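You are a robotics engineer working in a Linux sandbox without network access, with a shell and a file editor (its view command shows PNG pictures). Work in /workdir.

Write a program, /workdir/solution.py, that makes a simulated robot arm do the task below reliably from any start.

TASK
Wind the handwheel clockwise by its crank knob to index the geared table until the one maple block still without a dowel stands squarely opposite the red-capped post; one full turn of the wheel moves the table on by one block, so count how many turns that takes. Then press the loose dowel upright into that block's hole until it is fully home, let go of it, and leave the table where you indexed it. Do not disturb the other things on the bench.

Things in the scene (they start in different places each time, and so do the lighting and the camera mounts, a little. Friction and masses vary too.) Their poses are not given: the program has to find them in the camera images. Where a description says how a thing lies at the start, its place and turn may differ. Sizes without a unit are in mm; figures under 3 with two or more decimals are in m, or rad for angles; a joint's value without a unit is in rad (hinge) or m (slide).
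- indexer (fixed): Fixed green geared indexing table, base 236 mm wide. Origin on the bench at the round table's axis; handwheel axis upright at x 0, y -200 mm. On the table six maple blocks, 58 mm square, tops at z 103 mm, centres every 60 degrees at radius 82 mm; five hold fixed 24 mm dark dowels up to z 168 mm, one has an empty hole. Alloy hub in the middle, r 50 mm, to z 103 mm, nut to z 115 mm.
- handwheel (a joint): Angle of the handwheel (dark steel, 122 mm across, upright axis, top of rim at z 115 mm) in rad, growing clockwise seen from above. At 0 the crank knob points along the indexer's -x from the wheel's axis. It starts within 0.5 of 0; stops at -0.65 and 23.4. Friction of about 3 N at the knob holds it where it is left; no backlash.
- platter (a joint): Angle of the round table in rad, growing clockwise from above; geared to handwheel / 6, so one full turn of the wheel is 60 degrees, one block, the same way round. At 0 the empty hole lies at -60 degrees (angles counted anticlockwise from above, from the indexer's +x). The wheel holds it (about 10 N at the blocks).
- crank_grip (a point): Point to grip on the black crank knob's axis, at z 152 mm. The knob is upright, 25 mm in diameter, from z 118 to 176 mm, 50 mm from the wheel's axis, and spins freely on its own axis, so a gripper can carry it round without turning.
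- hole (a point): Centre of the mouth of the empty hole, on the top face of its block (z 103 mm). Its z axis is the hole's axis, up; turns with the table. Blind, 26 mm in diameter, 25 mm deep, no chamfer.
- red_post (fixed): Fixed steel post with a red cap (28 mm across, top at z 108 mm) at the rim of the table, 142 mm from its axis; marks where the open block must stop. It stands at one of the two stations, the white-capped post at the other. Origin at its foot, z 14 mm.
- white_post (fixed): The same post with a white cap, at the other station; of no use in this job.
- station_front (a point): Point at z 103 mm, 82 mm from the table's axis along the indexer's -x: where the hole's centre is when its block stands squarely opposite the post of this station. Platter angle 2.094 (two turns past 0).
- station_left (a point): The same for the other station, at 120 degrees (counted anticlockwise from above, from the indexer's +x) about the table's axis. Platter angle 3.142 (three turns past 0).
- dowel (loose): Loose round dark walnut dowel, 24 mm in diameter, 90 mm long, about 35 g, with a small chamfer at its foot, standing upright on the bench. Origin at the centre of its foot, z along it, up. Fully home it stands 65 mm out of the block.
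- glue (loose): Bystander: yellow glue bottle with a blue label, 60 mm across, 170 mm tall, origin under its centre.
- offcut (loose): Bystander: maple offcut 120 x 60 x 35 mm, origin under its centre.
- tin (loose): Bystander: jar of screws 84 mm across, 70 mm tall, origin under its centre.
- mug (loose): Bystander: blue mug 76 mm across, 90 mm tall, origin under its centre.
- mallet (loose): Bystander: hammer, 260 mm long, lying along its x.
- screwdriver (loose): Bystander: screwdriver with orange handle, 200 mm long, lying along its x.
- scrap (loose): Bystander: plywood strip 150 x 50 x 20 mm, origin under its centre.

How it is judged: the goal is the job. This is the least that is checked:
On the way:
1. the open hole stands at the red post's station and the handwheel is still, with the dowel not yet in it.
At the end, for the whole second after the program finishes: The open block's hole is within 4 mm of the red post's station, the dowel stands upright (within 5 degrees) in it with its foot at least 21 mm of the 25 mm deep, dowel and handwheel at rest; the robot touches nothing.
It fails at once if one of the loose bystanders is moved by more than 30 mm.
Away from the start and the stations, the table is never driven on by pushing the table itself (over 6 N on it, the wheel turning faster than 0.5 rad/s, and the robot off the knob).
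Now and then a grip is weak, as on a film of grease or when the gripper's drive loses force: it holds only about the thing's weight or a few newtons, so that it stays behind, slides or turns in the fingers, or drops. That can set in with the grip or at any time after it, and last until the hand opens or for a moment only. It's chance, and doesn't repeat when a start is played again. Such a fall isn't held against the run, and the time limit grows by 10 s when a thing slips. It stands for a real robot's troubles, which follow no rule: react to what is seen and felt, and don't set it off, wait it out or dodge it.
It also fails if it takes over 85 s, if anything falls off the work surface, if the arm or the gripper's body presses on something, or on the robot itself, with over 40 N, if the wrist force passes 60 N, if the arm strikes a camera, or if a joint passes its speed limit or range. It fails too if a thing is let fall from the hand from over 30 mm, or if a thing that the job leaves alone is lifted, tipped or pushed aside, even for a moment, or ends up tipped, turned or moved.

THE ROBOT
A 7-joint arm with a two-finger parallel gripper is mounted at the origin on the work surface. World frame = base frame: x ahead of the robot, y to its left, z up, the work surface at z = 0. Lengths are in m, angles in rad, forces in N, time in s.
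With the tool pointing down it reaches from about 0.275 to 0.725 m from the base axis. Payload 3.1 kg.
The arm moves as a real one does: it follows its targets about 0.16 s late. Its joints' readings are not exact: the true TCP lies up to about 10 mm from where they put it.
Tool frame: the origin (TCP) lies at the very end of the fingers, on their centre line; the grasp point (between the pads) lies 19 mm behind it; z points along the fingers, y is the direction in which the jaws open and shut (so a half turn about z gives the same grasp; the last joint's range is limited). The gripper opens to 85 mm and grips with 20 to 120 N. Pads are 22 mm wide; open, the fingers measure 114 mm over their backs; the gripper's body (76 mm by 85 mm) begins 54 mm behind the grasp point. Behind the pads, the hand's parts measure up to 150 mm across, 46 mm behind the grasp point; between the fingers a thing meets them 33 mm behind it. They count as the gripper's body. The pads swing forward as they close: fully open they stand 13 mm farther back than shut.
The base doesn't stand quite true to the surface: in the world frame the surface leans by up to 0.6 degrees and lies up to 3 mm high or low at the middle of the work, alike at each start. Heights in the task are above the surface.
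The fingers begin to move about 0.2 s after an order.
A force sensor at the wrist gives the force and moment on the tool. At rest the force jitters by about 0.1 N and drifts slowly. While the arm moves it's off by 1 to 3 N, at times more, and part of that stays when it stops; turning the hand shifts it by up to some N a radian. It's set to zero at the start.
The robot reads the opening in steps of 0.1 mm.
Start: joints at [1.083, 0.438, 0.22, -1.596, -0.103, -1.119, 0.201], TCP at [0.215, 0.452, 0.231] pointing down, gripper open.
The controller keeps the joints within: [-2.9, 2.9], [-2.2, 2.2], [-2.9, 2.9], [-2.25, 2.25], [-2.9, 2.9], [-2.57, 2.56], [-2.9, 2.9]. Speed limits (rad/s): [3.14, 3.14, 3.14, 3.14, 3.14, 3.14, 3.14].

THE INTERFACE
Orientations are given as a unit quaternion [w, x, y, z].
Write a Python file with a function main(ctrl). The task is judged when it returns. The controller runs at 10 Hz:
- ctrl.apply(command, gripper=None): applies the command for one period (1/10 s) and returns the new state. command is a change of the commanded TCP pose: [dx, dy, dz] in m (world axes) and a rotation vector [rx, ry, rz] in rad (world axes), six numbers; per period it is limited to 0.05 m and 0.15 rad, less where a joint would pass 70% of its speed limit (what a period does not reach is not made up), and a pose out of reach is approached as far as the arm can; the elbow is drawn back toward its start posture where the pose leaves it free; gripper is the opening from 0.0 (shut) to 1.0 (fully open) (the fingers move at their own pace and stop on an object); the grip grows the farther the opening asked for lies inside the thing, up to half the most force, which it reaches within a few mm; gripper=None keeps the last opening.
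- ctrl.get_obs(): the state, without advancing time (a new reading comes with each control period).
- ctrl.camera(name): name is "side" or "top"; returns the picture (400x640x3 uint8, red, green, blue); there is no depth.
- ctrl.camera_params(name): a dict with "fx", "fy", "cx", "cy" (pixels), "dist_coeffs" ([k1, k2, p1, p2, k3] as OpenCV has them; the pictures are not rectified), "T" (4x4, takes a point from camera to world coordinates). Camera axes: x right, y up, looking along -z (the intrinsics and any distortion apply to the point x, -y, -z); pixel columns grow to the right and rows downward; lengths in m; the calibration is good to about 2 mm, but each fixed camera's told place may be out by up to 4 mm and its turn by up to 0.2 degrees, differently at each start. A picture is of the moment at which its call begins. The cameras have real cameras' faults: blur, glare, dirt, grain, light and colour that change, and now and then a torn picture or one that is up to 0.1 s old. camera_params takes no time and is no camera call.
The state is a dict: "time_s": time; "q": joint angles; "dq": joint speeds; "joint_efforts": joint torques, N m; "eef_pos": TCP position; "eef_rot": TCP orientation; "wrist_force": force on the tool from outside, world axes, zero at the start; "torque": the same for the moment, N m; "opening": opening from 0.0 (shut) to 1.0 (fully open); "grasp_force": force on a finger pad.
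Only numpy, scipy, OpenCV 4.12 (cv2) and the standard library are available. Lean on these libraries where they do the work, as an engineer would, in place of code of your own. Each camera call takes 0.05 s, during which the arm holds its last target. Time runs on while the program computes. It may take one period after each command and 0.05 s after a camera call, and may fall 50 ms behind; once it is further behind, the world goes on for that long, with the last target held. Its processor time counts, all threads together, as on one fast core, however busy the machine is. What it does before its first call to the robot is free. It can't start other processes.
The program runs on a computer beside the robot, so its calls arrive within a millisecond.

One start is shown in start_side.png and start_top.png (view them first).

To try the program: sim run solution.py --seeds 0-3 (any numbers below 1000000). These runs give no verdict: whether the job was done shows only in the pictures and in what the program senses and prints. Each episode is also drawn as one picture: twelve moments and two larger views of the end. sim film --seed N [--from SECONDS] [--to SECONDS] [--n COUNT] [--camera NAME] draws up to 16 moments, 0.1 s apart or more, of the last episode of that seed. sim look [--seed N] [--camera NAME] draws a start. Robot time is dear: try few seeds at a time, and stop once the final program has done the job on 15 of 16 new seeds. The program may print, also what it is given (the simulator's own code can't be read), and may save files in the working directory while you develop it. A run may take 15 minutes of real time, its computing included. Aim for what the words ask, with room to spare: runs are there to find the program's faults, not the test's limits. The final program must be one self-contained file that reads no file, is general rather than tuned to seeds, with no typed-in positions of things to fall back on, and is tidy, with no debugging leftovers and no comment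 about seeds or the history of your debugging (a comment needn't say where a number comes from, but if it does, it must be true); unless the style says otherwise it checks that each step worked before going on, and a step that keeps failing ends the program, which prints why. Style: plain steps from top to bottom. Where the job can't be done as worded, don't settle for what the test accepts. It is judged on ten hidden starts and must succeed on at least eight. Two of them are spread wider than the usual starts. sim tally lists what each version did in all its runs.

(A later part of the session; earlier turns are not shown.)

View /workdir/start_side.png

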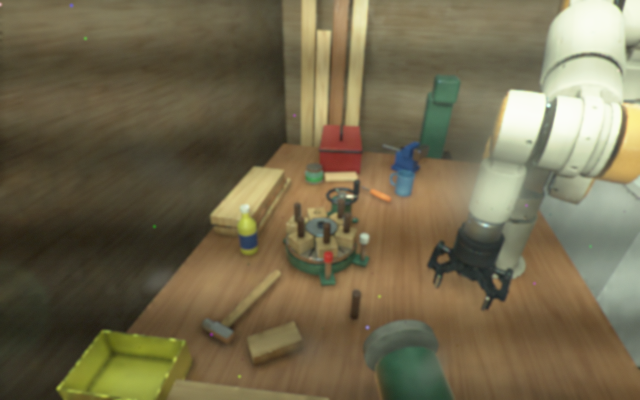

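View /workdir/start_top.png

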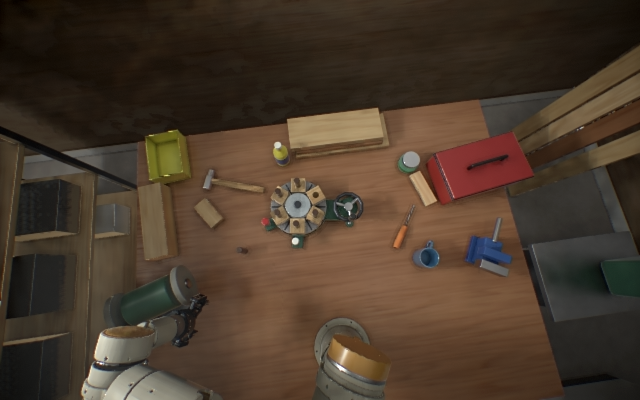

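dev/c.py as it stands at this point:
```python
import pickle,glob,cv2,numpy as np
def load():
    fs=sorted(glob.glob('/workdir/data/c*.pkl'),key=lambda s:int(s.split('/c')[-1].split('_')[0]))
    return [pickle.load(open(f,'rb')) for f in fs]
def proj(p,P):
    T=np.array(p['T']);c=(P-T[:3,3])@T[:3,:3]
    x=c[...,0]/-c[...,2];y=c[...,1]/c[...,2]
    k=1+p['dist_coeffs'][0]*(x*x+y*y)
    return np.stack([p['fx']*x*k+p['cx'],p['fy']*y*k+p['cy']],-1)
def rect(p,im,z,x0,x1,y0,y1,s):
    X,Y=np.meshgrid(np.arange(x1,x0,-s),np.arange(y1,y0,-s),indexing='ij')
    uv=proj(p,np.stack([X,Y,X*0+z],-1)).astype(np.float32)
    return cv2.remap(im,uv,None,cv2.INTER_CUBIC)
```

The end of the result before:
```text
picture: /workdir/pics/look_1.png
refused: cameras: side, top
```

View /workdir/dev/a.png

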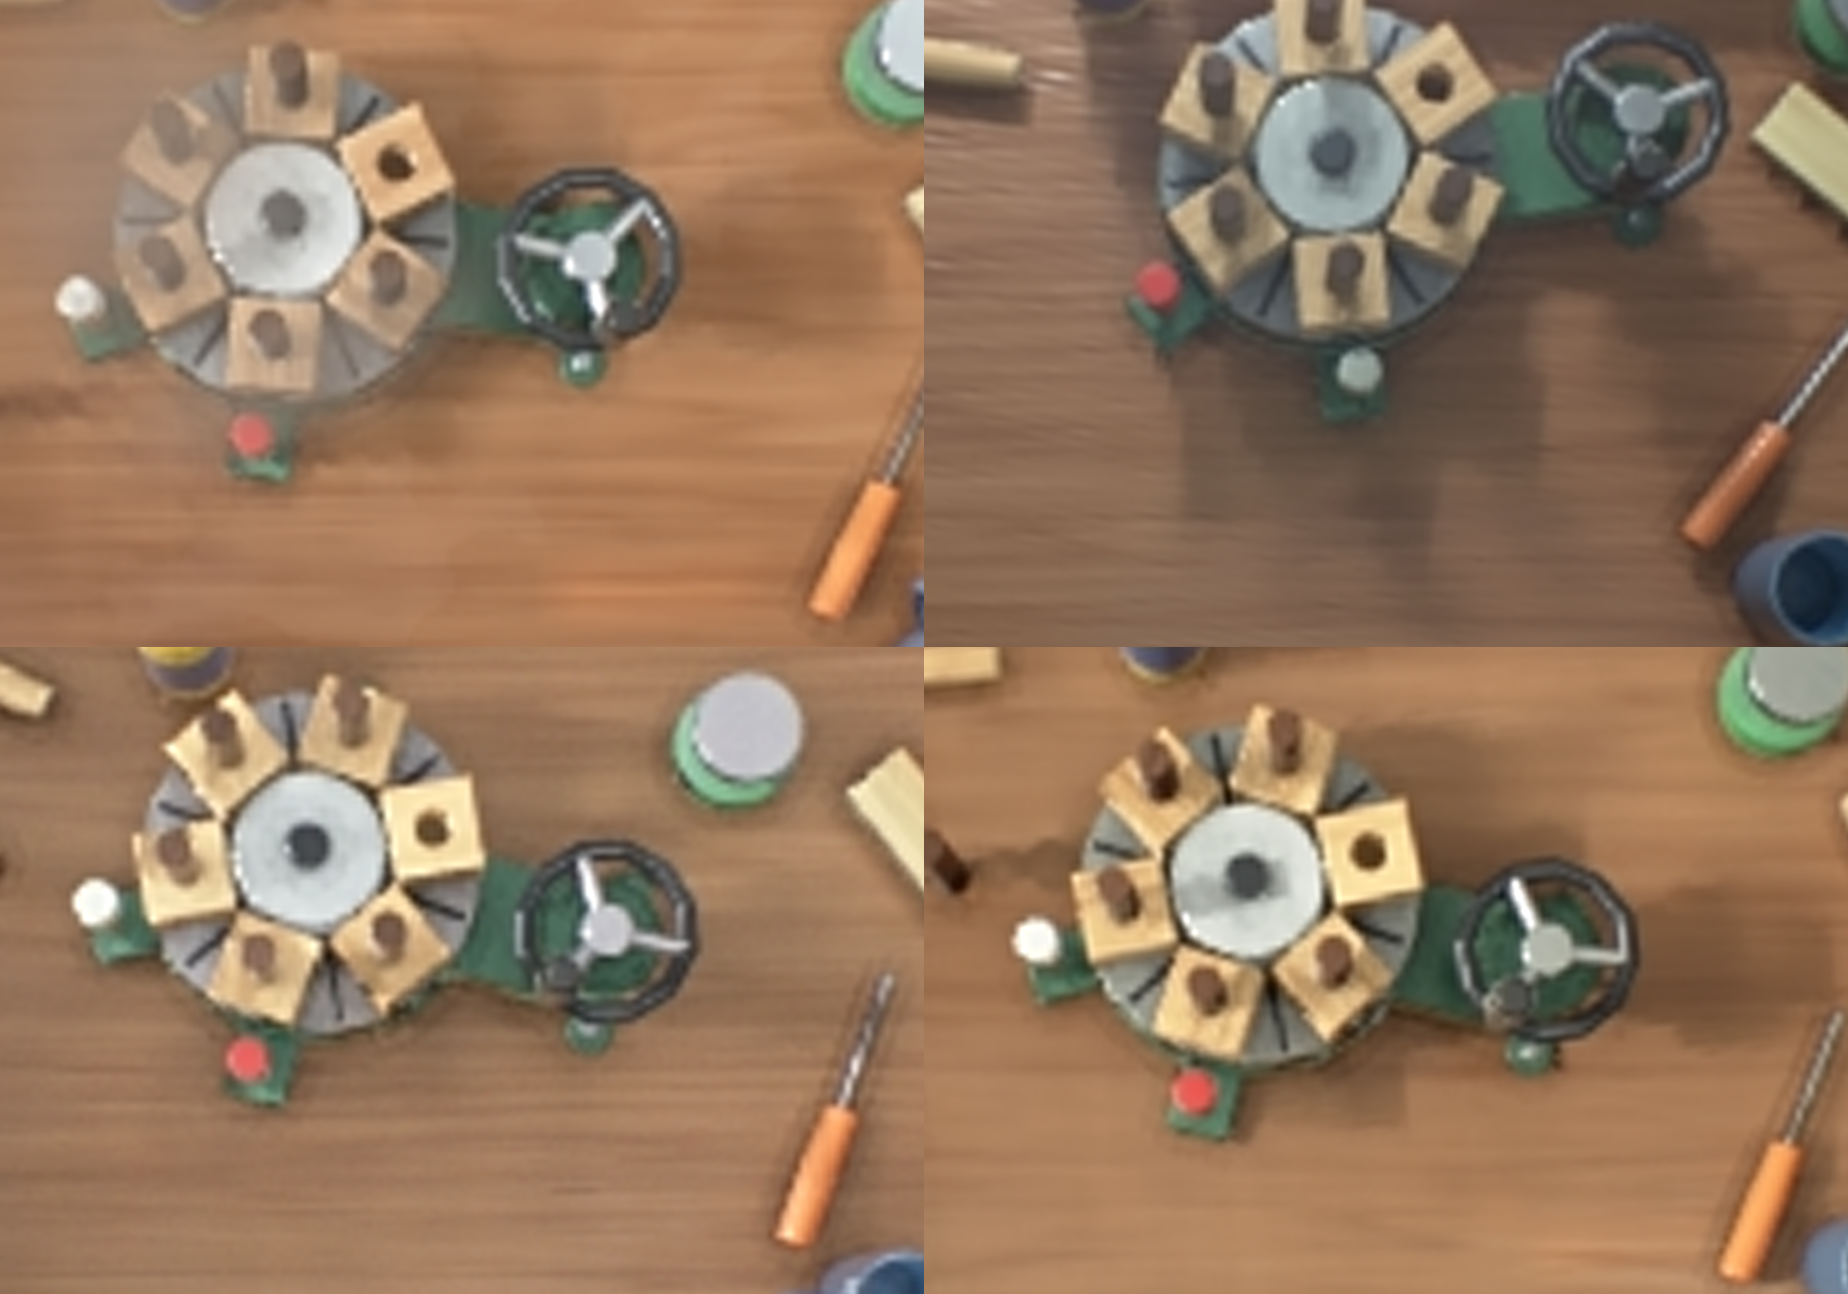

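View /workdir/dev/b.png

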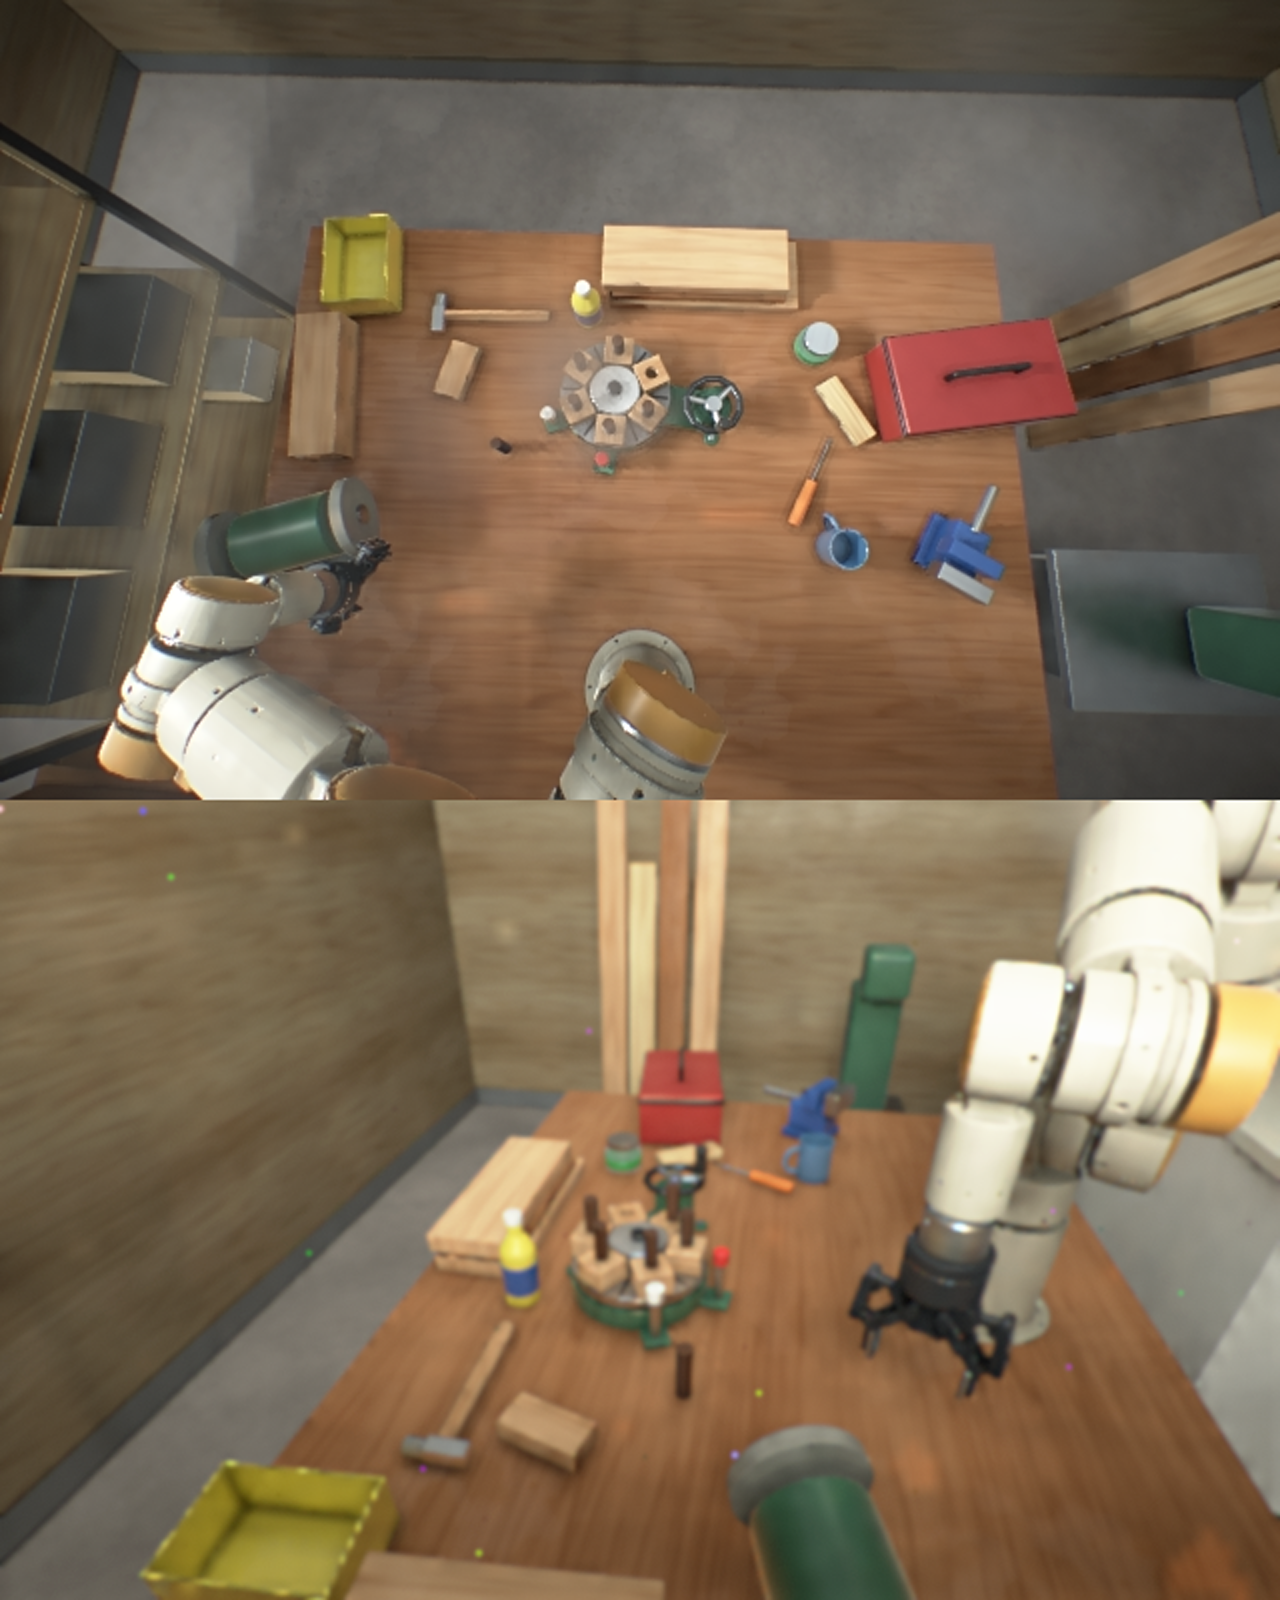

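```bash
cd /workdir; cat > dev/vis.py <<'E'
import cv2
import numpy as np
from scipy.optimize import minimize
from scipy.spatial.transform import Rotation

# Dimensions from the task description, in m.
BLOCK_RADIUS, BLOCK_TOP, HOLE_DEPTH = 0.082, 0.103, 0.025
WHEEL_DISTANCE, WHEEL_TOP, GEAR = 0.200, 0.115, 6
CRANK_RADIUS, KNOB_WIDTH, KNOB_GRIP_Z = 0.050, 0.025, 0.152
POST_RADIUS, POST_TOP = 0.142, 0.108
DOWEL_WIDTH, DOWEL_LENGTH, PEG_TOP = 0.024, 0.090, 0.168
HOLE_AT_ZERO = np.radians(-60)
STATIONS = np.radians([180, 120])
UP = np.array([0.0, 0.0, 1.0])


class Failure(Exception):
    """A step could not be done; the message says why."""


def heading(angle):
    """Horizontal unit vector(s) at an angle from +x."""
    angle = np.asarray(angle, float)
    return np.stack([np.cos(angle), np.sin(angle), np.zeros_like(angle)], -1)


def bearing(vector):
    return np.arctan2(vector[1], vector[0])


def wrap(angle, period=2 * np.pi):
    return (angle + period / 2) % period - period / 2


def at_height(point, z):
    return np.array([point[0], point[1], z])


def rings(radii, count=48):
    """Points on concentric horizontal circles about the origin."""
    circle = heading(np.arange(count) * 2 * np.pi / count)
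    return np.concatenate([radius * circle for radius in radii])


# ---------------------------------------------------------------- seeing

class View:
    """The median of a few pictures from one camera, looked up by world points."""

    def __init__(self, ctrl, name, frames=5):
        self.params = ctrl.camera_params(name)
        stack = np.stack([ctrl.camera(name) for _ in range(frames)])
        picture = np.sort(stack, axis=0)[frames // 2].astype(np.float32)
        self.image = np.log(cv2.GaussianBlur(picture, (0, 0), 0.6) + 8)

    def project(self, points):
        p = self.params
        pose = np.asarray(p["T"])
        local = (points - pose[:3, 3]) @ pose[:3, :3]
        ideal = local[..., :2] * [1, -1] / -local[..., 2:]
        r2 = (ideal ** 2).sum(-1, keepdims=True)
        k1, k2 = p["dist_coeffs"][:2]
        return ideal * (1 + k1 * r2 + k2 * r2 ** 2) * [p["fx"], p["fy"]] + [p["cx"], p["cy"]]

    def pixels(self, uv):
        """Log colour at pixel positions."""
        grid = uv.reshape(-1, uv.shape[-2], 2).astype(np.float32)
        colours = cv2.remap(self.image, grid, None, cv2.INTER_LINEAR, borderMode=cv2.BORDER_REPLICATE)
        return colours.reshape(uv.shape[:-1] + (3,))

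    def colour(self, points):
        return self.pixels(self.project(points))


def climb(score, start, step):
    """The local maximum of score near start."""
    start = np.asarray(start, float)
    simplex = np.vstack([start, start + step * np.eye(len(start))])
    options = {"initial_simplex": simplex, "xatol": step / 50, "fatol": 1e-4}
    return minimize(lambda x: -score(x), start, method="Nelder-Mead", options=options).x


def indexer_sketch(yaw, cell):
    """A rough plan view of the indexer (rows along x, columns along y), centred on the table."""
    reach = int(0.27 / cell)
    sketch = np.full((2 * reach + 1, 2 * reach + 1, 3), (150, 105, 75), np.uint8)

    def disc(centre, radius, colour):
        pixel = tuple(int(16 * (reach + c / cell)) for c in centre[1::-1])
        cv2.circle(sketch, pixel, int(16 * radius / cell), colour, -1, cv2.LINE_AA, 4)

    table, wheel = np.zeros(3), WHEEL_DISTANCE * heading(yaw - np.pi / 2)
    disc(0.65 * wheel, 0.04, (45, 85, 60))
    disc(table, 0.112, (115, 110, 110))
    for block in BLOCK_RADIUS * heading(yaw + np.arange(6) * np.pi / 3):
        disc(block, 0.031, (205, 165, 115))
        disc(block, 0.013, (100, 75, 60))
    disc(table, 0.05, (190, 195, 195))
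    disc(table, 0.014, (75, 75, 75))
    disc(wheel, 0.061, (50, 60, 55))
    disc(wheel, 0.015, (175, 175, 175))
    return np.log(sketch.astype(np.float32) + 8)


def find_indexer(top):
    """The table's axis on the bench and the indexer's yaw."""
    cell = 0.006
    xs, ys = np.arange(-0.05, 1.10, cell), np.arange(-0.70, 0.70, cell)
    grid = np.stack(np.meshgrid(xs, ys, [BLOCK_TOP], indexing="ij"), -1)[:, :, 0]
    plan = top.colour(grid)
    detail = lambda image: image - cv2.GaussianBlur(image, (0, 0), 0.03 / cell)
    plan = detail(plan)
    matches = []
    for yaw in np.radians(np.arange(-90, 91, 6)):
        sketch = detail(indexer_sketch(yaw, cell))
        _, best, _, (col, row) = cv2.minMaxLoc(cv2.matchTemplate(plan, sketch, cv2.TM_CCORR))
        best /= np.linalg.norm(sketch) * np.linalg.norm(plan[row:row + len(sketch), col:col + len(sketch)])
        matches.append((best, yaw, row + len(sketch) // 2, col + len(sketch) // 2))
    best, yaw, row, col = max(matches)

    def step(centre, z, inner, outer, channel):
        """How much brighter it is on the inner circles than on the outer ones."""
        centre = at_height(centre, z)
        return (top.colour(centre + rings(inner))[:, channel].mean()
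                - top.colour(centre + rings(outer))[:, channel].mean())

    table = climb(lambda c: step(c, BLOCK_TOP, [0.044, 0.047], [0.052, 0.054], 2)
                  - 0.3 * step(c, WHEEL_TOP, [0.006, 0.010], [0.018, 0.022], 2), grid[row, col, :2], 0.004)
    wheel = climb(lambda c: 0.5 * step(c, WHEEL_TOP, [0.006, 0.011], [0.019, 0.023], 0)
                  - step(c, WHEEL_TOP - 0.005, [0.054, 0.058], [0.064, 0.068], 0),
                  table + WHEEL_DISTANCE * heading(yaw - np.pi / 2)[:2], 0.004)
    print('match %.2f yaw0 %.1f dist %.4f'%(best,np.degrees(yaw),np.linalg.norm(wheel-table)),end=' ')
    return at_height(table, 0), bearing(wheel - table) + np.pi / 2


def red_station(top, table, yaw):
    """The station (as an angle in the indexer's frame) whose post has the red cap."""
    redness = []
    for station in STATIONS:
        cap = top.colour(table + POST_RADIUS * heading(yaw + station) + POST_TOP * UP + rings([0.003, 0.007], 8))
        redness.append((cap[:, 0] - cap[:, 1]).mean())
    print('red',np.round(redness,2),end=' ')
    return STATIONS[np.argmax(redness)]


def wheel_angle(top, table, yaw, expected):
    """The handwheel's angle, read from its three bright spokes; the one nearest the expected."""
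    hub = table + WHEEL_DISTANCE * heading(yaw - np.pi / 2) + (WHEEL_TOP - 0.003) * UP
    angles = expected + np.radians(np.arange(-60, 60, 0.5))
    spokes = heading(yaw + np.pi - angles[:, None] + np.arange(3) * 2 * np.pi / 3)
    points = hub + np.linspace(0.022, 0.042, 6)[:, None, None, None] * spokes
    brightness = top.colour(points)[..., 2].mean((0, 2))
    brightness = cv2.GaussianBlur(brightness[None], (0, 0), 6)[0]
    print('spoke %.2f'%(brightness.max()-np.median(brightness)),end=' ')
    return angles[np.argmax(brightness)]


def open_block(top, table, yaw, wheel):
    angles = HOLE_AT_ZERO - wheel / GEAR + np.arange(6) * np.pi / 3
    out=[]
    for a in angles:
        c=table+BLOCK_RADIUS*heading(yaw+a)+BLOCK_TOP*UP
        f=lambda c:top.colour(at_height(c,BLOCK_TOP)+rings([.017,.02],24))[:,0].mean()-top.colour(at_height(c,BLOCK_TOP)+rings([.005,.009],24))[:,0].mean()
        out.append(climb(f,c[:2],.002)-c[:2])
        break
    return out[0]


def rod_contrast(view, ends_a, ends_b):
    """How much darker than its surroundings a dowel between each pair of end points looks."""
    a, b = view.project(ends_a), view.project(ends_b)
    distance = np.linalg.norm((ends_a + ends_b) / 2 - np.asarray(view.params["T"])[:3, 3], axis=-1)
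    radius = (view.params["fx"] * DOWEL_WIDTH / 2 / distance)[:, None]
    along = (b - a) / (np.linalg.norm(b - a, axis=-1, keepdims=True) + 1e-9)
    across = along[:, ::-1] * [1, -1]
    axis = a[:, None] + np.linspace(0.05, 0.95, 5)[:, None] * (b - a)[:, None]
    shade = lambda uv: view.pixels(uv)[..., :2].mean(-1)
    inside = (shade(axis + 0.45 * (radius * across)[:, None]) + shade(axis - 0.45 * (radius * across)[:, None])) / 2
    left = shade(axis + ((radius + 2) * across)[:, None]) - inside
    right = shade(axis - ((radius + 2) * across)[:, None]) - inside
    beyond = shade(np.stack([a - (radius + 2) * along, b + (radius + 2) * along], 1)) - inside[:, [0, -1]]
    return np.minimum(left, right), beyond, (left+right)/2


def rod_score(view, a, b):
    flank, beyond, _ = rod_contrast(view, a, b)
    return (np.tanh(flank / 0.4).sum(-1) + np.tanh(beyond / 0.4).sum(-1)) / 7


def find_dowel(top, side, table):
    feet = np.stack(np.meshgrid(np.arange(0.1, 0.75, 0.005), np.arange(-0.6, 0.6, 0.005), [0.0]), -1).reshape(-1, 3)
    reach = np.linalg.norm(feet, axis=1)
    feet = feet[(reach > 0.25) & (reach < 0.75) & (np.linalg.norm(feet - table, axis=1) > 0.13)]
    st, ss = [rod_score(v, feet, feet + DOWEL_LENGTH * UP) for v in (top, side)]
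    s = st + ss
    i = np.argmax(s)
    far = np.linalg.norm(feet - feet[i], axis=1) > 0.04
    j = np.argmax(np.where(far, s, -9))
    def fine(v):
        def f(c):
            a=at_height(c,0)[None]; fl,be,m=rod_contrast(v,a,a+DOWEL_LENGTH*UP); return m.sum()+be.sum()
        return climb(f,feet[i,:2],.003)
    print('dowel',feet[i,:2].round(3),'%.2f %.2f'%(st[i],ss[i]),'next',feet[j,:2].round(3),'%.2f %.2f'%(st[j],ss[j]),'top',((fine(top)-feet[i,:2])*1000).round(1),'side',((fine(side)-fine(top))*1000).round(1))
    return at_height(fine(top),0)
E
cat > dev/t.py <<'E'
from c import load,rect,proj
from vis import *
import time
class Fake:
    def __init__(s,d): s.d=d;s.i=0
    def camera_params(s,n): return s.d['par'][n]
    def camera(s,n): s.i+=1; return s.d[n][s.i%len(s.d[n])]
if __name__=='__main__':
  cv2.setNumThreads(1)
  L=[]
  for k,d in enumerate(load()):
    t0=time.time()
    f=Fake(d);top=View(f,'top');side=View(f,'side')
    print(k,end=' ')
    tb,yaw=find_indexer(top);st=red_station(top,tb,yaw);w=wheel_angle(top,tb,yaw,0)
    h=open_block(top,tb,yaw,w);a=yaw+HOLE_AT_ZERO-w/6
    print(tb[:2].round(3),'yaw %.1f w %.2f'%(np.degrees(yaw),w),'hole r,t %.1f %.1f'%(h@heading(a)[:2]*1e3,h@heading(a+np.pi/2)[:2]*1e3))
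    dw=find_dowel(top,side,tb);print(time.time()-t0)
    im=np.median(d['top'],0).astype(np.uint8);S=6
    im=cv2.resize(im,None,fx=S,fy=S,interpolation=cv2.INTER_CUBIC)
    wh=tb+.2*heading(yaw-np.pi/2)
    P=np.vstack([tb+.103*UP+rings([.05]),wh+.11*UP+rings([.061]),wh+.05*heading(yaw+np.pi-w)+.176*UP+rings([.0125],12),tb+.082*heading(a)+.103*UP+rings([.013],12),tb+.142*heading(yaw+st)+.108*UP+rings([.014],12),dw+rings([.012],10),dw+.09*UP+rings([.012],10)])
    for u in top.project(P): cv2.circle(im,tuple(int((x+.5)*S) for x in u),1,(0,255,255),-1)
    c=(top.project(tb+.1*UP)*S).astype(int)
    im=np.pad(im,((0,0),(0,0),(0,0)))
    L.append(im[c[1]-170:c[1]+230,max(c[0]-560,0):max(c[0]-560,0)+980])
  for h in (0,1): cv2.imwrite(f'dev/a{h}.png',np.vstack([np.hstack(L[6*h+i:6*h+i+2]) for i in (0,2,4)])[...,::-1])
E
python3 dev/t.py
```

View /workdir/dev/a1.png

```text
0 match 0.41 yaw0 -6.0 dist 0.2000 red [0.55 0.02] spoke 0.68 [0.578 0.066] yaw -7.9 w -0.39 hole r,t -1.6 0.5
dowel [0.465 0.3  ] 0.86 0.86 next [ 0.52  -0.305] -0.04 0.76 top [-2.4 -5.8] side [ 0.6 13.5]
0.30495738983154297
1 match 0.35 yaw0 6.0 dist 0.1991 red [-0.09  0.68] spoke 0.38 [ 0.619 -0.014] yaw 7.2 w 0.24 hole r,t -1.0 -1.1
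dowel [0.54 0.35] 0.87 0.89 next [ 0.485 -0.005] 0.36 0.36 top [-2.  -2.4] side [5.5 5.3]
0.27254605293273926
2 match 0.45 yaw0 -12.0 dist 0.1978 red [ 0.8  -0.01] spoke 0.52 [0.571 0.001] yaw -9.7 w 0.38 hole r,t 0.4 -0.8
dowel [0.37 0.38] 0.77 0.63 next [ 0.52 -0.16] 0.49 0.37 top [-1.9  0.7] side [2.3 3.8]
0.2722346782684326
3 match 0.42 yaw0 -18.0 dist 0.1984 red [-0.01  0.77] spoke 0.71 [0.547 0.054] yaw -14.8 w 0.17 hole r,t 0.1 0.5
dowel [0.57  0.365] 0.63 0.84 next [ 0.48 -0.11] 0.62 0.25 top [-6.2 -5.7] side [ 4.2 15.1]
0.2822713851928711
4 match 0.42 yaw0 -18.0 dist 0.2005 red [ 0.72 -0.  ] spoke 0.58 [0.588 0.05 ] yaw -15.6 w 0.45 hole r,t -1.0 -1.0
dowel [0.6  0.28] 0.39 0.63 next [0.58 0.18] 0.74 0.15 top [-6.6 -7.3] side [ 5.9 15.2]
0.2880673408508301
5 match 0.36 yaw0 0.0 dist 0.2004 red [-0.05  0.63] spoke 0.44 [ 0.585 -0.049] yaw 0.3 w -0.53 hole r,t -0.9 -0.2
dowel [0.44  0.345] 0.80 0.75 next [ 0.555 -0.43 ] 0.46 0.51 top [-2.2 -2.8] side [ 0.1 10.2]
0.28006505966186523
6 match 0.39 yaw0 -6.0 dist 0.1992 red [0.91 0.01] spoke 0.61 [0.572 0.099] yaw -7.3 w 0.45 hole r,t -0.0 0.0
dowel [0.535 0.225] 0.45 0.48 next [0.47 0.44] 0.26 0.63 top [ 6.1 -1.9] side [-2.1  3.4]
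0.2991006374359131
7 match 0.40 yaw0 -18.0 dist 0.1991 red [0.83 0.  ] spoke 0.70 [0.568 0.04 ] yaw -13.8 w 0.34 hole r,t -0.5 -0.2
dowel [0.59 0.25] 0.83 0.47 next [ 0.67  -0.055] 0.15 0.72 top [-0.2 -4.7] side [ 0.7 15.9]
0.34317946434020996
8 match 0.47 yaw0 6.0 dist 0.1991 red [0.95 0.  ] spoke 0.93 [0.599 0.006] yaw 2.7 w -0.29 hole r,t -1.5 0.1
dowel [0.565 0.435] 0.97 0.96 next [0.25  0.515] 0.85 -0.08 top [-0.5  3. ] side [-2.5  5.6]
0.2965376377105713
9 match 0.43 yaw0 0.0 dist 0.2008 red [0.6 0. ] spoke 0.50 [0.57  0.019] yaw 2.6 w 0.35 hole r,t 0.0 -0.5
dowel [0.44  0.455] 0.93 0.76 next [0.475 0.115] 0.73 0.06 top [ 0.9 -1.3] side [-3.7 12.6]
0.28447771072387695
10 match 0.44 yaw0 -18.0 dist 0.1992 red [ 0.29 -0.01] spoke 0.36 [0.527 0.12 ] yaw -16.2 w -0.21 hole r,t -0.2 -0.0
dowel [ 0.43 -0.23] 0.04 0.76 next [0.335 0.285] 0.05 0.74 top [ 11.4 -22. ] side [-8.  31.2]
0.2665727138519287
11 match 0.42 yaw0 -12.0 dist 0.1984 red [-0.    0.77] spoke 0.58 [ 0.574 -0.015] yaw -13.5 w 0.21 hole r,t -0.9 0.2
dowel [0.58 0.33] 0.85 0.85 next [ 0.675 -0.11 ] 0.18 0.66 top [-5.8 -6.5] side [ 6.6 10. ]
0.2804274559020996
```

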